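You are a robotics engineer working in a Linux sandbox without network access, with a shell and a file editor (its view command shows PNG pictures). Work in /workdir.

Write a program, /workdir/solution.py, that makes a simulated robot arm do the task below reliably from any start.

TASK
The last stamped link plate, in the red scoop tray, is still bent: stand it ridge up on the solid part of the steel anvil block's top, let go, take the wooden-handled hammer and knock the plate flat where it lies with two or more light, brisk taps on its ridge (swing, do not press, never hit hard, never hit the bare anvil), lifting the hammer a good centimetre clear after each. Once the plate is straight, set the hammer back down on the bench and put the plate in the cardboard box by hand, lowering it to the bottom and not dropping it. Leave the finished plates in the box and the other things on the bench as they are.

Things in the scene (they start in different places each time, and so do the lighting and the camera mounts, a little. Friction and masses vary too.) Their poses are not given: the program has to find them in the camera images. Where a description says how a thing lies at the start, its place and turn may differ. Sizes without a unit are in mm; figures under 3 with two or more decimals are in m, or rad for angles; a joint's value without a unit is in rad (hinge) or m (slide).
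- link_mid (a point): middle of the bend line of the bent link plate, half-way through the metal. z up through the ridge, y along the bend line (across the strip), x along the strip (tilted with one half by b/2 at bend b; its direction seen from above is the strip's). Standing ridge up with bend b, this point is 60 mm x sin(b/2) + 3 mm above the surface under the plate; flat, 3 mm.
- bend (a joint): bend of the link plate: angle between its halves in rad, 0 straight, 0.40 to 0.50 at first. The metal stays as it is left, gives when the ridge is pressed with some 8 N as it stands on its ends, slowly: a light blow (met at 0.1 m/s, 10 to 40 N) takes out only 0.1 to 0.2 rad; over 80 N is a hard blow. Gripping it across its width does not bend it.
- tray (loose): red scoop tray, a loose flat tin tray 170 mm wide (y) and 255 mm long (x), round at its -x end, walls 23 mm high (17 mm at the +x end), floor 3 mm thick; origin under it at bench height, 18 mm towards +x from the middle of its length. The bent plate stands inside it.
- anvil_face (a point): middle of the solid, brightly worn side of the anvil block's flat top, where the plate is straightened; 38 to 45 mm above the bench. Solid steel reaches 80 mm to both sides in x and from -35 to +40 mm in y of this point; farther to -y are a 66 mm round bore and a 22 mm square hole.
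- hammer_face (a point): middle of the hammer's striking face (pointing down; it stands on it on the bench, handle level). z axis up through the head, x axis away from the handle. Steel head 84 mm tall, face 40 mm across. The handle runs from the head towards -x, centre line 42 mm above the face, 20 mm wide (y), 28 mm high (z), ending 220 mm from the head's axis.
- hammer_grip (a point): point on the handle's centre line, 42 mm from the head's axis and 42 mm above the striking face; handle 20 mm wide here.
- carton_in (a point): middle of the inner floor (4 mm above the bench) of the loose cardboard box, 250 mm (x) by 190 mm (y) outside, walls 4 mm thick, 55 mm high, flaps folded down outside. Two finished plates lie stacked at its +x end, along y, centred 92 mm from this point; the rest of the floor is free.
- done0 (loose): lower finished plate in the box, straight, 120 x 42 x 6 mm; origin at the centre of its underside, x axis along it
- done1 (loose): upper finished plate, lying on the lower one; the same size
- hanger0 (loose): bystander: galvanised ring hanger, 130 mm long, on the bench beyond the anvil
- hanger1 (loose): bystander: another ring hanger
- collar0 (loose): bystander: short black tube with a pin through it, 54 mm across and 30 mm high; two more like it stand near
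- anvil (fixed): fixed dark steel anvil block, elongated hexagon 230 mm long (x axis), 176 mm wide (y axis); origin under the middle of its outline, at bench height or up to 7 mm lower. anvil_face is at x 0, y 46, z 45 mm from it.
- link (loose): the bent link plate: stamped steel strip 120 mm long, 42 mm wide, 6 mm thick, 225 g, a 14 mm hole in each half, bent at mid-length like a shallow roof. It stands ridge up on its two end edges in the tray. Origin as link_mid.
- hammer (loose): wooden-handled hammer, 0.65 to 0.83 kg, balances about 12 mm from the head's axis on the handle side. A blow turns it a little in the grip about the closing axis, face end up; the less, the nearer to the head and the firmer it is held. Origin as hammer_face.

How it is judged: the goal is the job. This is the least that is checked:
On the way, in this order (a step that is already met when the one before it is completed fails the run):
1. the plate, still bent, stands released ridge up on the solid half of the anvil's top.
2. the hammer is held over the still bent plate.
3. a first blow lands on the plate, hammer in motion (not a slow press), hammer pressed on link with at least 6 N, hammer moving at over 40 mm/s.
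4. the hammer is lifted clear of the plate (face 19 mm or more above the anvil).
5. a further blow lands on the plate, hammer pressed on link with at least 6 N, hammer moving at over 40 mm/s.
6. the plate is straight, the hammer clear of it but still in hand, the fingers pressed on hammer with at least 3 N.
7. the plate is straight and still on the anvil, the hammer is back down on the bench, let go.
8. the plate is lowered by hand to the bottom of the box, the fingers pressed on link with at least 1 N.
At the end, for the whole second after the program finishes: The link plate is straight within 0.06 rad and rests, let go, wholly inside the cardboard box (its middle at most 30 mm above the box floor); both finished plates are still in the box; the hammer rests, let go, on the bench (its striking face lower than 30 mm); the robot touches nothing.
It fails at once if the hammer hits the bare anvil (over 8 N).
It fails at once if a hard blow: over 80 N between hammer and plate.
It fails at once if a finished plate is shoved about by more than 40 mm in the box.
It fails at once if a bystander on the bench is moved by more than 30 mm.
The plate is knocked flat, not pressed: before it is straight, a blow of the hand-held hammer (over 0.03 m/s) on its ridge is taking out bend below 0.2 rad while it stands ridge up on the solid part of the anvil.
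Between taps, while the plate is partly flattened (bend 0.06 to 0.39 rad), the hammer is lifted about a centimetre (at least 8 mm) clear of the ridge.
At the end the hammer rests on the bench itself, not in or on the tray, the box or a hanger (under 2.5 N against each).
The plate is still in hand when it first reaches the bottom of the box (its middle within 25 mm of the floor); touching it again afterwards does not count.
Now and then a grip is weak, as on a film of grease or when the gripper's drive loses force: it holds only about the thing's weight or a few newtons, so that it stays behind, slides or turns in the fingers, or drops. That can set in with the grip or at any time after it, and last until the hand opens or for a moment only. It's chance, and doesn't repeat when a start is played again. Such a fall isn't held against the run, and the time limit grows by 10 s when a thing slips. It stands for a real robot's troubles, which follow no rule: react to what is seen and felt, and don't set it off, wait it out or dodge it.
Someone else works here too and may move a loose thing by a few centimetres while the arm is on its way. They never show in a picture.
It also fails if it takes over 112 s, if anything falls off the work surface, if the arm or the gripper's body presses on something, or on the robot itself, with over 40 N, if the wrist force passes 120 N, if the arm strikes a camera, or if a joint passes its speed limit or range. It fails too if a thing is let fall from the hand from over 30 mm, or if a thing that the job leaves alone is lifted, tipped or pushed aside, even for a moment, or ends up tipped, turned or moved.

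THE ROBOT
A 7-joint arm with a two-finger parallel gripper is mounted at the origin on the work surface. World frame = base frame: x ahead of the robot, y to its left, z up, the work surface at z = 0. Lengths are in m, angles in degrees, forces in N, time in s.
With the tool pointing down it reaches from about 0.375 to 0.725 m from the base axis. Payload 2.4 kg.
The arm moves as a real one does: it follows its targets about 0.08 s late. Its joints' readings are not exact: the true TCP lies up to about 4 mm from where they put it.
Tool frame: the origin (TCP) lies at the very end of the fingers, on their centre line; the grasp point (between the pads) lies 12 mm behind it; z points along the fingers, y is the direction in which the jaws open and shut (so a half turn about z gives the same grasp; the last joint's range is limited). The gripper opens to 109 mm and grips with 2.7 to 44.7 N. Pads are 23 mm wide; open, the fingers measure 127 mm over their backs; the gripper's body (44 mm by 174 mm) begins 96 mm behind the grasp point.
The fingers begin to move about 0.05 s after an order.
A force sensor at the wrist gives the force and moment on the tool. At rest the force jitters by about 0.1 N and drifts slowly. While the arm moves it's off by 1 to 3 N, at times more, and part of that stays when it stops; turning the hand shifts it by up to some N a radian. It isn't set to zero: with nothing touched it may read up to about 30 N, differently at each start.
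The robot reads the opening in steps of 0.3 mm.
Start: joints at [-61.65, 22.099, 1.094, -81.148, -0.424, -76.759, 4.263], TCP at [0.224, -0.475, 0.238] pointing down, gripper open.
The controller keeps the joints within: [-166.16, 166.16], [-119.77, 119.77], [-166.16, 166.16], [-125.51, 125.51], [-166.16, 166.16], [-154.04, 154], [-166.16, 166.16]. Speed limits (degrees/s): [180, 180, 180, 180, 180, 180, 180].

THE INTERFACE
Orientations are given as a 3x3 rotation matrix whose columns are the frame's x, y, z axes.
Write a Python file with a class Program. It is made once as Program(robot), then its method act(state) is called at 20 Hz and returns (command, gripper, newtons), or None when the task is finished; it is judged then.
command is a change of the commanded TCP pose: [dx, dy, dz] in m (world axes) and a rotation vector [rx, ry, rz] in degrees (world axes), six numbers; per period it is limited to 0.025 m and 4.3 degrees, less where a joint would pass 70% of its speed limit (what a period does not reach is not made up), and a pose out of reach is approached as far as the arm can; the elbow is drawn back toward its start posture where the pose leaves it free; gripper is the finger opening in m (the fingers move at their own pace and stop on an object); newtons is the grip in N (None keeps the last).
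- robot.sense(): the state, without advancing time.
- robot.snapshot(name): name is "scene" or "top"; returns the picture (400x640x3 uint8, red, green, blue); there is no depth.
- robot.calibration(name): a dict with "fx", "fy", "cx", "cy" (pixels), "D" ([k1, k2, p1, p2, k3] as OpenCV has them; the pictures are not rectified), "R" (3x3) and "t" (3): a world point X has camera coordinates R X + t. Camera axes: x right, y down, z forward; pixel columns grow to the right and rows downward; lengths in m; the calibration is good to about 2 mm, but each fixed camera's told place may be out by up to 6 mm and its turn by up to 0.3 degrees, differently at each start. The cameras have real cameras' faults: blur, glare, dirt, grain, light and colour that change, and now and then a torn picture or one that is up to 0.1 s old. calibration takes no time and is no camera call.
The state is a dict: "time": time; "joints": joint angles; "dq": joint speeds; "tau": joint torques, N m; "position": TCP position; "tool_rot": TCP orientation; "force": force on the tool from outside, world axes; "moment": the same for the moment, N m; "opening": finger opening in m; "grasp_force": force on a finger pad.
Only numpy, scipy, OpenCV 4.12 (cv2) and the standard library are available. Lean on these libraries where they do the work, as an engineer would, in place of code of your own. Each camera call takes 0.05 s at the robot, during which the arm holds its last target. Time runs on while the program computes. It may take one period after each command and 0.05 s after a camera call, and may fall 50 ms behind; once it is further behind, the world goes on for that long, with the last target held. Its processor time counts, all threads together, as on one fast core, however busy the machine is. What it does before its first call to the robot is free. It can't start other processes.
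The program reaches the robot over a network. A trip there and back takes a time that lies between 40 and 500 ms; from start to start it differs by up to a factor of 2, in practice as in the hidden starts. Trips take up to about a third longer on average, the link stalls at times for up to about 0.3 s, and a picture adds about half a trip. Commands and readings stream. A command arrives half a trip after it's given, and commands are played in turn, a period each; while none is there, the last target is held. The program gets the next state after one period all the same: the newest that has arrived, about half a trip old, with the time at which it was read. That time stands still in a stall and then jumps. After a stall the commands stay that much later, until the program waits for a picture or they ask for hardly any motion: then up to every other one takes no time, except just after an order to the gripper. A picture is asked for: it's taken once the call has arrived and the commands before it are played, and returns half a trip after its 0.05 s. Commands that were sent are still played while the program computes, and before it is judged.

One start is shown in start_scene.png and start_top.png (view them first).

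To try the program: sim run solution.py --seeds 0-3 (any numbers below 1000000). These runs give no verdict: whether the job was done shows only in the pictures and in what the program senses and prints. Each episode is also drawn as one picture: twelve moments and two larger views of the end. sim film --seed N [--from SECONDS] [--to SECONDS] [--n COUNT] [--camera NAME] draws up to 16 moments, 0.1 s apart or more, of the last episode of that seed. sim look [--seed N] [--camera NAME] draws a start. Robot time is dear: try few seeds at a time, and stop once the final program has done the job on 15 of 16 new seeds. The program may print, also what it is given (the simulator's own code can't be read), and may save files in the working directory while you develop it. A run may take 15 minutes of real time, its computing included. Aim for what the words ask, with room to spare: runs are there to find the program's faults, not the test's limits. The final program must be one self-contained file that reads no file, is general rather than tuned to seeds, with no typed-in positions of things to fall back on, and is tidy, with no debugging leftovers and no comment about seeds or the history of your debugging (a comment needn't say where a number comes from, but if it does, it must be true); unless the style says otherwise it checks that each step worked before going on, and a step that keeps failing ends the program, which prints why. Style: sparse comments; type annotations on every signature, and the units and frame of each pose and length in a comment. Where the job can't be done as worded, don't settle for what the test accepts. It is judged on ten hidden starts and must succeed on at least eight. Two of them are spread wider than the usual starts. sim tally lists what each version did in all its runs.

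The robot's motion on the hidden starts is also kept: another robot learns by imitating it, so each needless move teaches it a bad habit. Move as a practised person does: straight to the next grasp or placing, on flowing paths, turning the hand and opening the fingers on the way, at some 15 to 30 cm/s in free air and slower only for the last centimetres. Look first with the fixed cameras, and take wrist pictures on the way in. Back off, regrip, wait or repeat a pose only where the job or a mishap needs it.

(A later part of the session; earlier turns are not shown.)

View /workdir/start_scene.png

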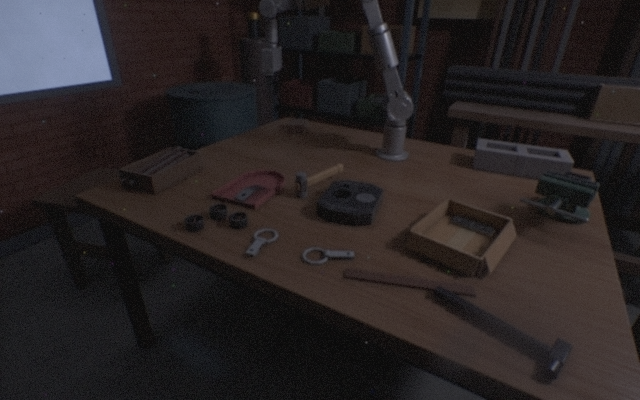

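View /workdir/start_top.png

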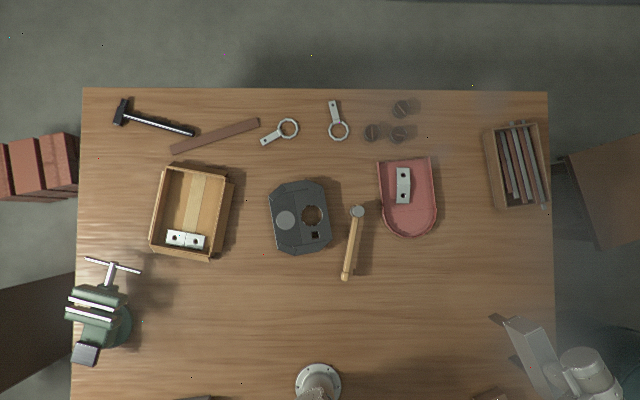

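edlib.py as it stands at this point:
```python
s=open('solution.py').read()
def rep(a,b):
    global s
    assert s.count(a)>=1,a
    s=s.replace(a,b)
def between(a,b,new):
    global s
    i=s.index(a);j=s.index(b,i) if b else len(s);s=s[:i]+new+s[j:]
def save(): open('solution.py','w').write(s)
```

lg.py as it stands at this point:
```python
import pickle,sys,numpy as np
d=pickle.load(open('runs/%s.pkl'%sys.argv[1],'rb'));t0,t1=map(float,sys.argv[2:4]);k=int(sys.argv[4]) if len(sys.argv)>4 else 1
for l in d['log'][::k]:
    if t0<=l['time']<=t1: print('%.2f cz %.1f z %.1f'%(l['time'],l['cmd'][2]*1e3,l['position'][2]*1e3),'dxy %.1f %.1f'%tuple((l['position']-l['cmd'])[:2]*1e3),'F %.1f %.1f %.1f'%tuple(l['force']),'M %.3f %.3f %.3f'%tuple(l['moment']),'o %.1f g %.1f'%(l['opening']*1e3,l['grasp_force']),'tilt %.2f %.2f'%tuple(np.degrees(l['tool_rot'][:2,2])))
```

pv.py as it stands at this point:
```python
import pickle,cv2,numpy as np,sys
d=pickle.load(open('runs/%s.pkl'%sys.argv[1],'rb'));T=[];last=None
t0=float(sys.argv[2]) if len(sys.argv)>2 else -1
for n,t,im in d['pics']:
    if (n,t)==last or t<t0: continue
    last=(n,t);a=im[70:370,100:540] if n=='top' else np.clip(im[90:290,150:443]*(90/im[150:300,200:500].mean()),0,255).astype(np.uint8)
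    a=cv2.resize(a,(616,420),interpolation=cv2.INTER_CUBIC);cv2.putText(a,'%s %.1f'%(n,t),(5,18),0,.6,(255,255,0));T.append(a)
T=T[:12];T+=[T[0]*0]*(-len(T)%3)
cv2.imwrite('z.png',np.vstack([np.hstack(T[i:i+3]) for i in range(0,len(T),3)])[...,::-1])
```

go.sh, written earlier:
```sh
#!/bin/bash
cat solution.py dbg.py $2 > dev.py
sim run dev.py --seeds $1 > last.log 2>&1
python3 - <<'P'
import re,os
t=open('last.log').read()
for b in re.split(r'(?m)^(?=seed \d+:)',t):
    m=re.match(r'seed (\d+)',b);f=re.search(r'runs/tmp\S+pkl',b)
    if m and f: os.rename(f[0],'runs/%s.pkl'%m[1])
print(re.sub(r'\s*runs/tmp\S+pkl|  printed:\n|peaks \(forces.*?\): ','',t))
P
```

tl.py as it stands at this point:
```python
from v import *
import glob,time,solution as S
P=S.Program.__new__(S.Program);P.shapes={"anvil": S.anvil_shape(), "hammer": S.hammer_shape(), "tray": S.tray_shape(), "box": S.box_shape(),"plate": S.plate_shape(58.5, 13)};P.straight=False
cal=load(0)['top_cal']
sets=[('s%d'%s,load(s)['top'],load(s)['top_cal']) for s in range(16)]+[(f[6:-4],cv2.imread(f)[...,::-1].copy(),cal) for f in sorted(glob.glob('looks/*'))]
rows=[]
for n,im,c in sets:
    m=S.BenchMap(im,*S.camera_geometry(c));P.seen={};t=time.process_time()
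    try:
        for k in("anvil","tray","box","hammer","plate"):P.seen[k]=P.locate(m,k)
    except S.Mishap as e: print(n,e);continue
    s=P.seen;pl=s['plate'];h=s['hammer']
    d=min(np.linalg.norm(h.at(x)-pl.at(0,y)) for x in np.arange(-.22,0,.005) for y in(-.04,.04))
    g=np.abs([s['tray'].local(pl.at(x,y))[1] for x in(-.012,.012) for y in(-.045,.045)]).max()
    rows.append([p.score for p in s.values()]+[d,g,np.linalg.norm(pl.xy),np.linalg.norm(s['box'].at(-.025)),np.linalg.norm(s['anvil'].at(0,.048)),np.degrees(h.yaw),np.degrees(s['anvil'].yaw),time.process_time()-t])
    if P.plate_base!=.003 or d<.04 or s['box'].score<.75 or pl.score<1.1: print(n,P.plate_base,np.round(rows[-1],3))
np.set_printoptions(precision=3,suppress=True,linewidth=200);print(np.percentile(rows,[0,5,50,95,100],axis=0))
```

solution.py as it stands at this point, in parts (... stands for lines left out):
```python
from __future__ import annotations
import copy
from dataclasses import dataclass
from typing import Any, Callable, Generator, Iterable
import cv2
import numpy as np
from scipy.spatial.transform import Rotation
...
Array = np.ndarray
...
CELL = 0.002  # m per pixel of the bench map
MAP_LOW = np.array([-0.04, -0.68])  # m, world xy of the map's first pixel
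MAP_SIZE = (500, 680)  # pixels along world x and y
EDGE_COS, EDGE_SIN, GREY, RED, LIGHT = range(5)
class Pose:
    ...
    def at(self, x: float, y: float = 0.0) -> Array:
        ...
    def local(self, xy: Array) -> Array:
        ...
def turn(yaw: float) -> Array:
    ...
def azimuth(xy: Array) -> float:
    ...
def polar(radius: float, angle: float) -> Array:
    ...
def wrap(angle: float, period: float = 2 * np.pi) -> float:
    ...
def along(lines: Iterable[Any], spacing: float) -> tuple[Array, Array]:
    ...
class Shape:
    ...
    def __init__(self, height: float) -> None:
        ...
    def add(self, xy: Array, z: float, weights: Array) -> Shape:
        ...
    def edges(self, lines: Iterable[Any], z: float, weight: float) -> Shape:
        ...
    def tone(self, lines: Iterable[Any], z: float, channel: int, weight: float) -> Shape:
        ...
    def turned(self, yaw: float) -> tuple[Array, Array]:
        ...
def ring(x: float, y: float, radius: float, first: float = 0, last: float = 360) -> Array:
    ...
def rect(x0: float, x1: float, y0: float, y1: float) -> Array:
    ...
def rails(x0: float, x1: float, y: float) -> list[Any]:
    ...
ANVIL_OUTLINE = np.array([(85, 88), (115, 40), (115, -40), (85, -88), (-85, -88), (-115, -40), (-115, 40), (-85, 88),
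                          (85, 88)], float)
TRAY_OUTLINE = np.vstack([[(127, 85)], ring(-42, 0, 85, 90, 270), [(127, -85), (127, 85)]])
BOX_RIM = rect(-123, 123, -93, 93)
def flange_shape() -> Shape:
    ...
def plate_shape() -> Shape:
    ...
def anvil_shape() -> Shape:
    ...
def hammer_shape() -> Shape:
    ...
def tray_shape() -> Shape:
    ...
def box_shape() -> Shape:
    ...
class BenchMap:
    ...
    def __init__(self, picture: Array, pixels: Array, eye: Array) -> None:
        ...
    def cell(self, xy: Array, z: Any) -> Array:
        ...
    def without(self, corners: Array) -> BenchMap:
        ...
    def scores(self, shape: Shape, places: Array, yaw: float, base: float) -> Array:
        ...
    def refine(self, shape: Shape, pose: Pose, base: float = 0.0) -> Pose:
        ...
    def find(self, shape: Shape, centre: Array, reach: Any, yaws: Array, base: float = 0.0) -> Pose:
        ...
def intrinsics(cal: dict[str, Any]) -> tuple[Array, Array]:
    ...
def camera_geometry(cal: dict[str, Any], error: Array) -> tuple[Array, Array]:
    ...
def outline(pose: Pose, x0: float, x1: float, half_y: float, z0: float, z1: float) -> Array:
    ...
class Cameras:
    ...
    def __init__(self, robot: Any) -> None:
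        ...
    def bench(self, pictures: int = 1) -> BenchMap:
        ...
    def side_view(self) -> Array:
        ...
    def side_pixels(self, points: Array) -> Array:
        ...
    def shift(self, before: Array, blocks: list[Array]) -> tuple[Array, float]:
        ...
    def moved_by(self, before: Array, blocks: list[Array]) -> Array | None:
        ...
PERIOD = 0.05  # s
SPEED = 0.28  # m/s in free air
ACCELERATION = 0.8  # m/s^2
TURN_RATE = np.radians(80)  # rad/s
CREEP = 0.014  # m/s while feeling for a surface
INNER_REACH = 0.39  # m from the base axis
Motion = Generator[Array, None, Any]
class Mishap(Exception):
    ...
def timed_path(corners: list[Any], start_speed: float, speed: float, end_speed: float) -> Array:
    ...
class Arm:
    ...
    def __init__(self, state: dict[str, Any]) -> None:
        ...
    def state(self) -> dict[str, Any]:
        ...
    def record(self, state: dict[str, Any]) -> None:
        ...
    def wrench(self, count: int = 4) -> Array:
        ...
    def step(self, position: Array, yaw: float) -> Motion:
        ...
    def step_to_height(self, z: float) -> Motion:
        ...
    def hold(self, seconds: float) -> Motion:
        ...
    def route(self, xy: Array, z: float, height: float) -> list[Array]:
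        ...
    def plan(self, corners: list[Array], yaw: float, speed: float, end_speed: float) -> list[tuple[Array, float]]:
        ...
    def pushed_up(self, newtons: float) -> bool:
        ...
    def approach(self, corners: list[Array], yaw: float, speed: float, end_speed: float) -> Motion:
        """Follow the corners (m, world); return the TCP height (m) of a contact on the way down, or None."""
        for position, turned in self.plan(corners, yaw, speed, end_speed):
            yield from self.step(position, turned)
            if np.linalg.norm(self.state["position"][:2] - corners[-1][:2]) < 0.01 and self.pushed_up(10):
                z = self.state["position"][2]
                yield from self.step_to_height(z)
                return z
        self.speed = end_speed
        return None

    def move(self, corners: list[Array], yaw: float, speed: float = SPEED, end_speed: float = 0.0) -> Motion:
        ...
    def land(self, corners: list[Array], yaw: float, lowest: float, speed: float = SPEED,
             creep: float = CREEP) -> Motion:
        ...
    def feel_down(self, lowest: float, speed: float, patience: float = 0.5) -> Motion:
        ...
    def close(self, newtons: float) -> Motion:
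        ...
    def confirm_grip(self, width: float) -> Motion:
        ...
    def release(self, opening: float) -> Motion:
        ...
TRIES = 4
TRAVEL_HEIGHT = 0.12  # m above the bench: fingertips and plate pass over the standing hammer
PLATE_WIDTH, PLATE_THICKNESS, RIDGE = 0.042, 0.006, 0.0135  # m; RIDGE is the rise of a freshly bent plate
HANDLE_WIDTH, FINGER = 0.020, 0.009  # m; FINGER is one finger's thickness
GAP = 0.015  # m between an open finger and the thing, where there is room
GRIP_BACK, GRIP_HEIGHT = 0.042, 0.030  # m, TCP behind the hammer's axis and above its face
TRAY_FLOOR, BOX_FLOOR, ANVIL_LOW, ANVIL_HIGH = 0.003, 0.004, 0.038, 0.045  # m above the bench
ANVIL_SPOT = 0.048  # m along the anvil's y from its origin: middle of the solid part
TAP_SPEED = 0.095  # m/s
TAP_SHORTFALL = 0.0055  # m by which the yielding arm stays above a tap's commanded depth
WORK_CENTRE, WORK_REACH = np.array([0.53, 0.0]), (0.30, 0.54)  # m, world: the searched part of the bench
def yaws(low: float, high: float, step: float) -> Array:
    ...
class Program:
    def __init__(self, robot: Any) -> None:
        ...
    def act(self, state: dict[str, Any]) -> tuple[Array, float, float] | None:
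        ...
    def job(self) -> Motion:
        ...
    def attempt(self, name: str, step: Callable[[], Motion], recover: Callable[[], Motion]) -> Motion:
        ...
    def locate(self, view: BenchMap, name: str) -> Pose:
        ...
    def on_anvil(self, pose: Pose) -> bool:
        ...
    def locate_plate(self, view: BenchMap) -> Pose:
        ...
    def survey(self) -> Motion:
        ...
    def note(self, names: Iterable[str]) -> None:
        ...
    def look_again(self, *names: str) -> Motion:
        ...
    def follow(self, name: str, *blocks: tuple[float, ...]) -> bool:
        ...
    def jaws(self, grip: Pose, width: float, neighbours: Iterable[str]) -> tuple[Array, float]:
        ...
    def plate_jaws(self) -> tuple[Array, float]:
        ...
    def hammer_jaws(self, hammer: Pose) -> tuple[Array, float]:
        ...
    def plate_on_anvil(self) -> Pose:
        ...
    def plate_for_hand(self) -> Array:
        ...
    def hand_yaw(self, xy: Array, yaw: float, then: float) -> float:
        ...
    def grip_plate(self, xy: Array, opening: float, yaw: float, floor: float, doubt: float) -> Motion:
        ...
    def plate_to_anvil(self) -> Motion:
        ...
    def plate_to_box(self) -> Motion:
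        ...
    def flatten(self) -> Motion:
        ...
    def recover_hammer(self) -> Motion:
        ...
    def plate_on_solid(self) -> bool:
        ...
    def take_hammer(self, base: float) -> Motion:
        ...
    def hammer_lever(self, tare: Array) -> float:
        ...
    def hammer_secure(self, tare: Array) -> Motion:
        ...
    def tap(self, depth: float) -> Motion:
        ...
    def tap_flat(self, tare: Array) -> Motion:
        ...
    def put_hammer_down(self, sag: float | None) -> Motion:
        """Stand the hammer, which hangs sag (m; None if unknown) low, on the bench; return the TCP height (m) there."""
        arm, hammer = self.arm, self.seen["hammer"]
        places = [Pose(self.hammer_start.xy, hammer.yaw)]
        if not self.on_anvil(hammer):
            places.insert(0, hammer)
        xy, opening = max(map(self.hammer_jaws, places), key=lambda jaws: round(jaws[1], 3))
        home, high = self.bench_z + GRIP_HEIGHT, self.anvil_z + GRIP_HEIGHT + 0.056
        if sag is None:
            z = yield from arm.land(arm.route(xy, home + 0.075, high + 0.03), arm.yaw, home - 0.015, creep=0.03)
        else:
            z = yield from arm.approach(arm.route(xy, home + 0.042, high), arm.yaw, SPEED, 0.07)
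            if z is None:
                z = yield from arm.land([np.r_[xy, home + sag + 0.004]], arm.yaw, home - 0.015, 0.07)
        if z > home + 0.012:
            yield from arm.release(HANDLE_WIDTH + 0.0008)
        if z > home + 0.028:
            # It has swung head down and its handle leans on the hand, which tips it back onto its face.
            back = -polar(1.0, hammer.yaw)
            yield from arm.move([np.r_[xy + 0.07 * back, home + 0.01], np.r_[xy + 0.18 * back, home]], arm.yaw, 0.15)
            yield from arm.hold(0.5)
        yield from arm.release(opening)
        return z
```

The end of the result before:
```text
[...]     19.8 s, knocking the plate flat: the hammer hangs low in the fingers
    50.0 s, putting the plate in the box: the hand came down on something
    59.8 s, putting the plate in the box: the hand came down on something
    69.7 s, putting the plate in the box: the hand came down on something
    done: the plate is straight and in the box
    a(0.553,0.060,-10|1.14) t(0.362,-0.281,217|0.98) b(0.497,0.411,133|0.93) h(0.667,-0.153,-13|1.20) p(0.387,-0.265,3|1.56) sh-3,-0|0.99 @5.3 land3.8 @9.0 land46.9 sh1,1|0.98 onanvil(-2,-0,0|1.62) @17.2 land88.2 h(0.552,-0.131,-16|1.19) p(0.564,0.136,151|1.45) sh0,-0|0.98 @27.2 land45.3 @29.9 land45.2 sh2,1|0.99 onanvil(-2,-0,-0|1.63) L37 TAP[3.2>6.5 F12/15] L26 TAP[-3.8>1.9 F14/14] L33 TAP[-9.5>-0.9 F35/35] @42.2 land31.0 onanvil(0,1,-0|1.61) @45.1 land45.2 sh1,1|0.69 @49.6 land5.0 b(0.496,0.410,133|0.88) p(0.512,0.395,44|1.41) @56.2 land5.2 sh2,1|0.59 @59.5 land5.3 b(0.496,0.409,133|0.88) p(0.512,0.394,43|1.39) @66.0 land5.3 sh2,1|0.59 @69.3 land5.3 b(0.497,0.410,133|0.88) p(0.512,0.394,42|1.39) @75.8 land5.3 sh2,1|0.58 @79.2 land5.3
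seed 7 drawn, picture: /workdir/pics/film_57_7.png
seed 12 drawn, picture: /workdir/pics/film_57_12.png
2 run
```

```bash
cd /workdir; cat > ed6.py <<'E'
from edlib import *
rep('''        for position, turned in self.plan(corners, yaw, speed, end_speed):
            yield from self.step(position, turned)
            if np.linalg.norm(self.state["position"][:2] - corners[-1][:2]) < 0.01 and self.pushed_up(10):''','''        for position, turned in self.plan(corners, yaw, speed, end_speed):
            sinking = position[2] < self.target[2]
            yield from self.step(position, turned)
            if sinking and np.linalg.norm(self.state["position"][:2] - corners[-1][:2]) < 0.01 and self.pushed_up(10):''')
rep('''        if z > home + 0.012:
            yield from arm.release(HANDLE_WIDTH + 0.0008)
''','''        if z > home + 0.012:
            # Barely open, the fingers keep it from falling sideways while it settles.
            yield from arm.release(HANDLE_WIDTH + 0.0008)
''')
rep('''            yield from arm.move([np.r_[xy + 0.07 * back, home + 0.01], np.r_[xy + 0.18 * back, home]], arm.yaw, 0.15)''','''            yield from arm.move([np.r_[xy + 0.07 * back, home + 0.01], np.r_[xy + 0.18 * back, home]], arm.yaw, 0.15)''')
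save()
E
python3 ed6.py; python3 lg.py 12 8.5 9.6; sed -i 's/S.plate_shape(58.5, 13)/S.plate_shape()/; s/camera_geometry(c)/camera_geometry(c,np.zeros(2))/' tl.py; cat >> tl.py <<'E'
rows=np.array(rows)
for j in (6,7,8,9,10): print(j,[(sets[i][0],round(rows[i,j],3)) for i in np.argsort(-np.abs(rows[:,j]))[:3]])
E
python3 tl.py
```

```text
8.52 cz 46.0 z 59.3 dxy 0.2 1.1 F 5.1 16.6 -7.3 M -0.914 0.328 0.141 o 41.7 g 25.0 tilt 0.11 -0.07
8.57 cz 45.3 z 55.0 dxy -0.1 0.5 F 5.2 16.9 -7.4 M -0.903 0.321 0.144 o 41.7 g 25.0 tilt 0.06 -0.11
8.64 cz 44.6 z 51.1 dxy -0.5 -0.4 F 5.4 17.3 -7.1 M -0.911 0.319 0.140 o 41.7 g 25.0 tilt -0.01 -0.18
8.69 cz 43.9 z 49.9 dxy -0.7 -0.9 F 5.3 17.1 -6.7 M -0.911 0.312 0.153 o 41.7 g 25.0 tilt -0.05 -0.22
8.73 cz 43.2 z 49.3 dxy -0.8 -1.2 F 5.3 17.3 -6.5 M -0.905 0.325 0.147 o 41.7 g 25.0 tilt -0.07 -0.23
8.79 cz 42.9 z 48.5 dxy -0.9 -1.4 F 5.5 17.2 -6.4 M -0.911 0.316 0.150 o 41.7 g 25.0 tilt -0.08 -0.23
8.83 cz 42.3 z 47.9 dxy -0.9 -1.5 F 5.5 17.2 -6.3 M -0.911 0.315 0.145 o 41.7 g 25.0 tilt -0.08 -0.22
8.89 cz 41.6 z 47.1 dxy -0.9 -1.5 F 5.1 17.3 -2.2 M -0.839 0.345 0.149 o 41.7 g 25.0 tilt -0.08 -0.22
8.94 cz 46.9 z 46.9 dxy -0.9 -1.5 F 4.7 16.7 -1.6 M -0.952 0.413 0.146 o 41.7 g 25.0 tilt -0.06 -0.24
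8.98 cz 46.9 z 46.4 dxy -0.7 -1.5 F 4.9 16.6 -1.7 M -1.012 0.401 0.140 o 41.7 g 25.0 tilt -0.04 -0.25
9.03 cz 46.9 z 45.7 dxy -0.6 -1.5 F 5.2 16.8 -1.7 M -0.946 0.371 0.148 o 41.7 g 25.0 tilt -0.02 -0.23
9.07 cz 46.9 z 45.2 dxy -0.5 -1.6 F 4.8 17.9 3.6 M -0.977 0.541 0.143 o 41.7 g 28.2 tilt -0.01 -0.22
9.11 cz 46.9 z 45.2 dxy -0.4 -1.6 F 4.2 17.0 5.4 M -1.057 0.575 0.122 o 41.7 g 29.0 tilt 0.01 -0.25
9.17 cz 46.9 z 45.1 dxy -0.2 -1.6 F 4.1 16.8 7.7 M -1.026 0.635 0.138 o 41.7 g 30.2 tilt 0.05 -0.26
9.22 cz 48.9 z 45.1 dxy 0.1 -1.6 F 4.3 17.0 9.9 M -0.980 0.622 0.130 o 41.7 g 31.3 tilt 0.12 -0.28
9.28 cz 52.9 z 45.2 dxy 0.1 -1.5 F 5.6 16.7 -0.4 M -1.072 0.274 0.137 o 41.7 g 26.9 tilt 0.11 -0.28
9.33 cz 58.9 z 45.3 dxy 0.1 -0.4 F 6.6 19.5 -0.5 M -0.458 -0.003 0.163 o 44.0 g 2.0 tilt 0.11 -0.10
9.39 cz 66.9 z 45.4 dxy -1.2 1.6 F 6.4 17.2 -3.7 M -0.880 0.209 0.043 o 50.8 g 0.0 tilt -0.03 -0.16
9.43 cz 76.3 z 45.3 dxy -3.8 5.3 F 4.9 16.5 -4.6 M -0.980 0.303 0.143 o 55.9 g 0.1 tilt -0.29 -0.26
9.49 cz 85.8 z 45.3 dxy -6.3 12.3 F 5.3 17.2 -3.4 M -0.917 0.393 0.140 o 58.8 g 0.4 tilt -0.40 -0.26
9.52 cz 93.7 z 45.4 dxy -9.1 23.0 F 5.7 16.9 -4.0 M -0.906 0.323 0.140 o 59.4 g 0.0 tilt -0.38 -0.27
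9.58 cz 98.8 z 45.9 dxy -11.8 35.0 F 5.8 17.0 -5.2 M -0.900 0.316 0.141 o 59.9 g 0.0 tilt -0.32 -0.25
s9 0.003 [0.925 0.752 0.747 1.213 1.46  0.078 0.049 0.489 0.554 0.668 7.953 7.95
 0.416]
t110 0.003 [ 1.135  0.913  0.943  1.429  1.07   0.036  0.049  0.565  0.565  0.626
 19.307 -4.267  0.381]
t115 0.003 [  0.774   0.77    0.747   1.062   1.178   0.212   0.06    0.603   0.515
   0.612 -13.307   9.184   0.367]
t134 0.003 [ 0.76   0.751  0.65   0.99   1.194  0.211  0.044  0.596  0.62   0.518
 -9.526 -2.967  0.379]
[[  0.714   0.671   0.65    0.919   1.07    0.036   0.02    0.457   0.484   0.471 -33.912 -11.567   0.367]
 [  0.833   0.817   0.776   1.107   1.276   0.079   0.031   0.487   0.516   0.51  -22.629  -9.52    0.378]
 [  1.087   0.985   0.944   1.306   1.456   0.353   0.053   0.575   0.608   0.626   1.307   2.35    0.404]
 [  1.148   1.089   1.043   1.438   1.552   0.536   0.071   0.679   0.712   0.694  22.923  10.121   0.429]
 [  1.17    1.104   1.137   1.471   1.574   0.606   0.077   0.71    0.73    0.733  45.781  12.65    0.44 ]]
6 [('t127', np.float64(0.077)), ('t149', np.float64(0.074)), ('s4', np.float64(0.074))]
7 [('t132', np.float64(0.71)), ('t166', np.float64(0.706)), ('t125', np.float64(0.689))]
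8 [('s4', np.float64(0.73)), ('t128', np.float64(0.723)), ('t113', np.float64(0.721))]
9 [('t122', np.float64(0.733)), ('t140', np.float64(0.729)), ('t138', np.float64(0.721))]
10 [('t137', np.float64(45.781)), ('t165', np.float64(-33.912)), ('t139', np.float64(31.958))]
```

```bash
cd /workdir; ./go.sh 110,122,127,132,134,137 | grep -v drawn; python3 pv.py 110
```

View /workdir/z.png

```text
seed 110: ran (30.71 s, 0.42 s of it while the program computed)
  {'wrist_N': 24.83, 'joint_speed': 0.55}
    done: the plate is straight and in the box
    a(0.631,0.025,-3|1.14) t(0.485,-0.278,291|0.91) b(0.451,0.328,154|0.97) h(0.672,-0.180,20|1.43) p(0.497,-0.299,80|1.08) sh-0,1|0.99 @5.2 land4.2 @8.7 land44.5 sh1,3|0.65 onanvil(3,3,0|1.57) L30 TAP[3.2>8.8 F13/17] L24 TAP[-1.5>4.3 F11/15] L18 TAP[-9.5>-0.5 F28/28] @20.8 land31.0 onanvil(6,3,0|1.60) @23.8 land45.1 sh2,0|0.75 @28.0 land5.2
seed 122: ran (33.68 s, 0.41 s of it while the program computed)
  {'wrist_N': 20.93, 'joint_speed': 0.55}; upsets: ['hammer was moved 25 mm at 11.0 s']
    11.8 s: the hammer has been moved by 20 mm
    done: the plate is straight and in the box
    a(0.700,0.063,-5|1.10) t(0.473,0.251,79|0.98) b(0.464,-0.478,42|1.04) h(0.626,-0.208,-8|1.36) p(0.476,0.257,103|1.51) sh-0,-1|0.99 @6.5 land4.0 @9.7 land45.4 sh3,-20|0.81 sh3,-20|0.80 onanvil(-3,1,0|1.51) L27 TAP[3.2>9.1 F14/14] L13 L13 L12 L24 TAP[-1.2>5.0 F12/14] L14 TAP[-9.5>-0.3 F28/28] @22.7 land31.4 onanvil(0,2,0|1.52) @25.9 land45.6 sh2,1|0.83 @31.2 land5.4
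seed 127: ran (34.96 s, 0.36 s of it while the program computed)
  {'wrist_N': 32.31, 'joint_speed': 0.58}
    done: the plate is straight and in the box
    a(0.641,0.133,10|0.93) t(0.513,0.355,183|1.02) b(0.480,-0.287,33|0.94) h(0.602,-0.101,-8|1.34) p(0.492,0.386,10|1.55) sh-1,0|0.97 @7.6 land3.9 @11.3 land40.3 sh1,0|0.92 onanvil(1,3,-0|1.62) L36 TAP[3.2>8.6 F6/16] L34 TAP[-1.7>4.2 F5/14] L28 TAP[-9.5>-0.7 F22/22] @23.9 land30.9 onanvil(4,3,-0|1.61) @27.1 land40.3 sh0,2|0.83 @32.3 land5.4
seed 132: ran (31.08 s, 0.36 s of it while the program computed)
  {'wrist_N': 21.12, 'joint_speed': 0.31}
    done: the plate is straight and in the box
    a(0.609,0.082,6|1.16) t(0.569,-0.381,19|0.98) b(0.529,0.347,147|1.00) h(0.654,-0.152,0|1.42) p(0.577,-0.372,46|1.45) sh0,-0|0.99 @5.2 land4.0 @9.3 land44.9 sh0,-1|0.98 onanvil(-7,2,1|1.60) L34 TAP[3.2>7.6 F8/16] L17 TAP[-2.7>3.0 F6/14] L28 TAP[-9.5>-1.2 F33/33] @21.5 land31.1 onanvil(-5,3,1|1.62) @24.5 land44.7 sh2,0|0.75 @28.3 land5.1
seed 134: ran (40.33 s, 0.47 s of it while the program computed)
  {'wrist_N': 27.7, 'joint_speed': 0.34}; upsets: ['hammer was moved 31 mm at 14.6 s']
    6.2 s, standing the plate on the anvil: it slipped out of the fingers
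    19.5 s: the hammer has been moved by 31 mm
    done: the plate is straight and in the box
    a(0.468,0.156,-4|0.88) t(0.474,-0.339,168|0.87) b(0.413,0.423,210|0.82) h(0.506,-0.090,-11|1.11) p(0.491,-0.340,25|1.33) sh2,2|0.98 @5.1 land3.9 t(0.472,-0.339,169|0.87) p(0.490,-0.338,25|1.37) sh-2,-1|0.98 @12.9 land4.2 @17.6 land40.3 sh-28,-13|0.95 sh-28,-13|0.94 onanvil(-4,1,1|1.33) L39 TAP[3.2>7.7 F14/17] L30 TAP[-2.6>2.5 F5/15] L29 TAP[-9.5>-0.9 F41/41] @30.5 land30.7 onanvil(-2,2,1|1.40) @33.8 land40.2 sh1,1|0.78 @37.8 land5.1
seed 137: ran (36.46 s, 0.39 s of it while the program computed)
  {'wrist_N': 30.33, 'joint_speed': 0.52}; upsets: ['hammer was moved 26 mm at 4.2 s']
    12.8 s: the hammer has been moved by 25 mm
    done: the plate is straight and in the box
    a(0.686,0.125,-6|1.10) t(0.400,0.315,272|1.09) b(0.446,-0.417,22|1.02) h(0.618,-0.018,44|1.26) p(0.407,0.283,107|1.46) sh1,-0|0.96 @7.5 land4.0 @11.1 land43.4 sh24,-8|0.97 sh24,-7|0.97 onanvil(-4,4,1|1.59) L31 TAP[3.2>8.3 F13/13] L14 TAP[-2.0>4.5 F13/13] L17 TAP[-9.5>-0.6 F12/18] L14 TAP[-9.5>-0.8 F24/24] @25.0 land31.0 onanvil(-2,5,1|1.64) @28.0 land43.8 sh1,2|0.89 @33.8 land5.5
6 run
```

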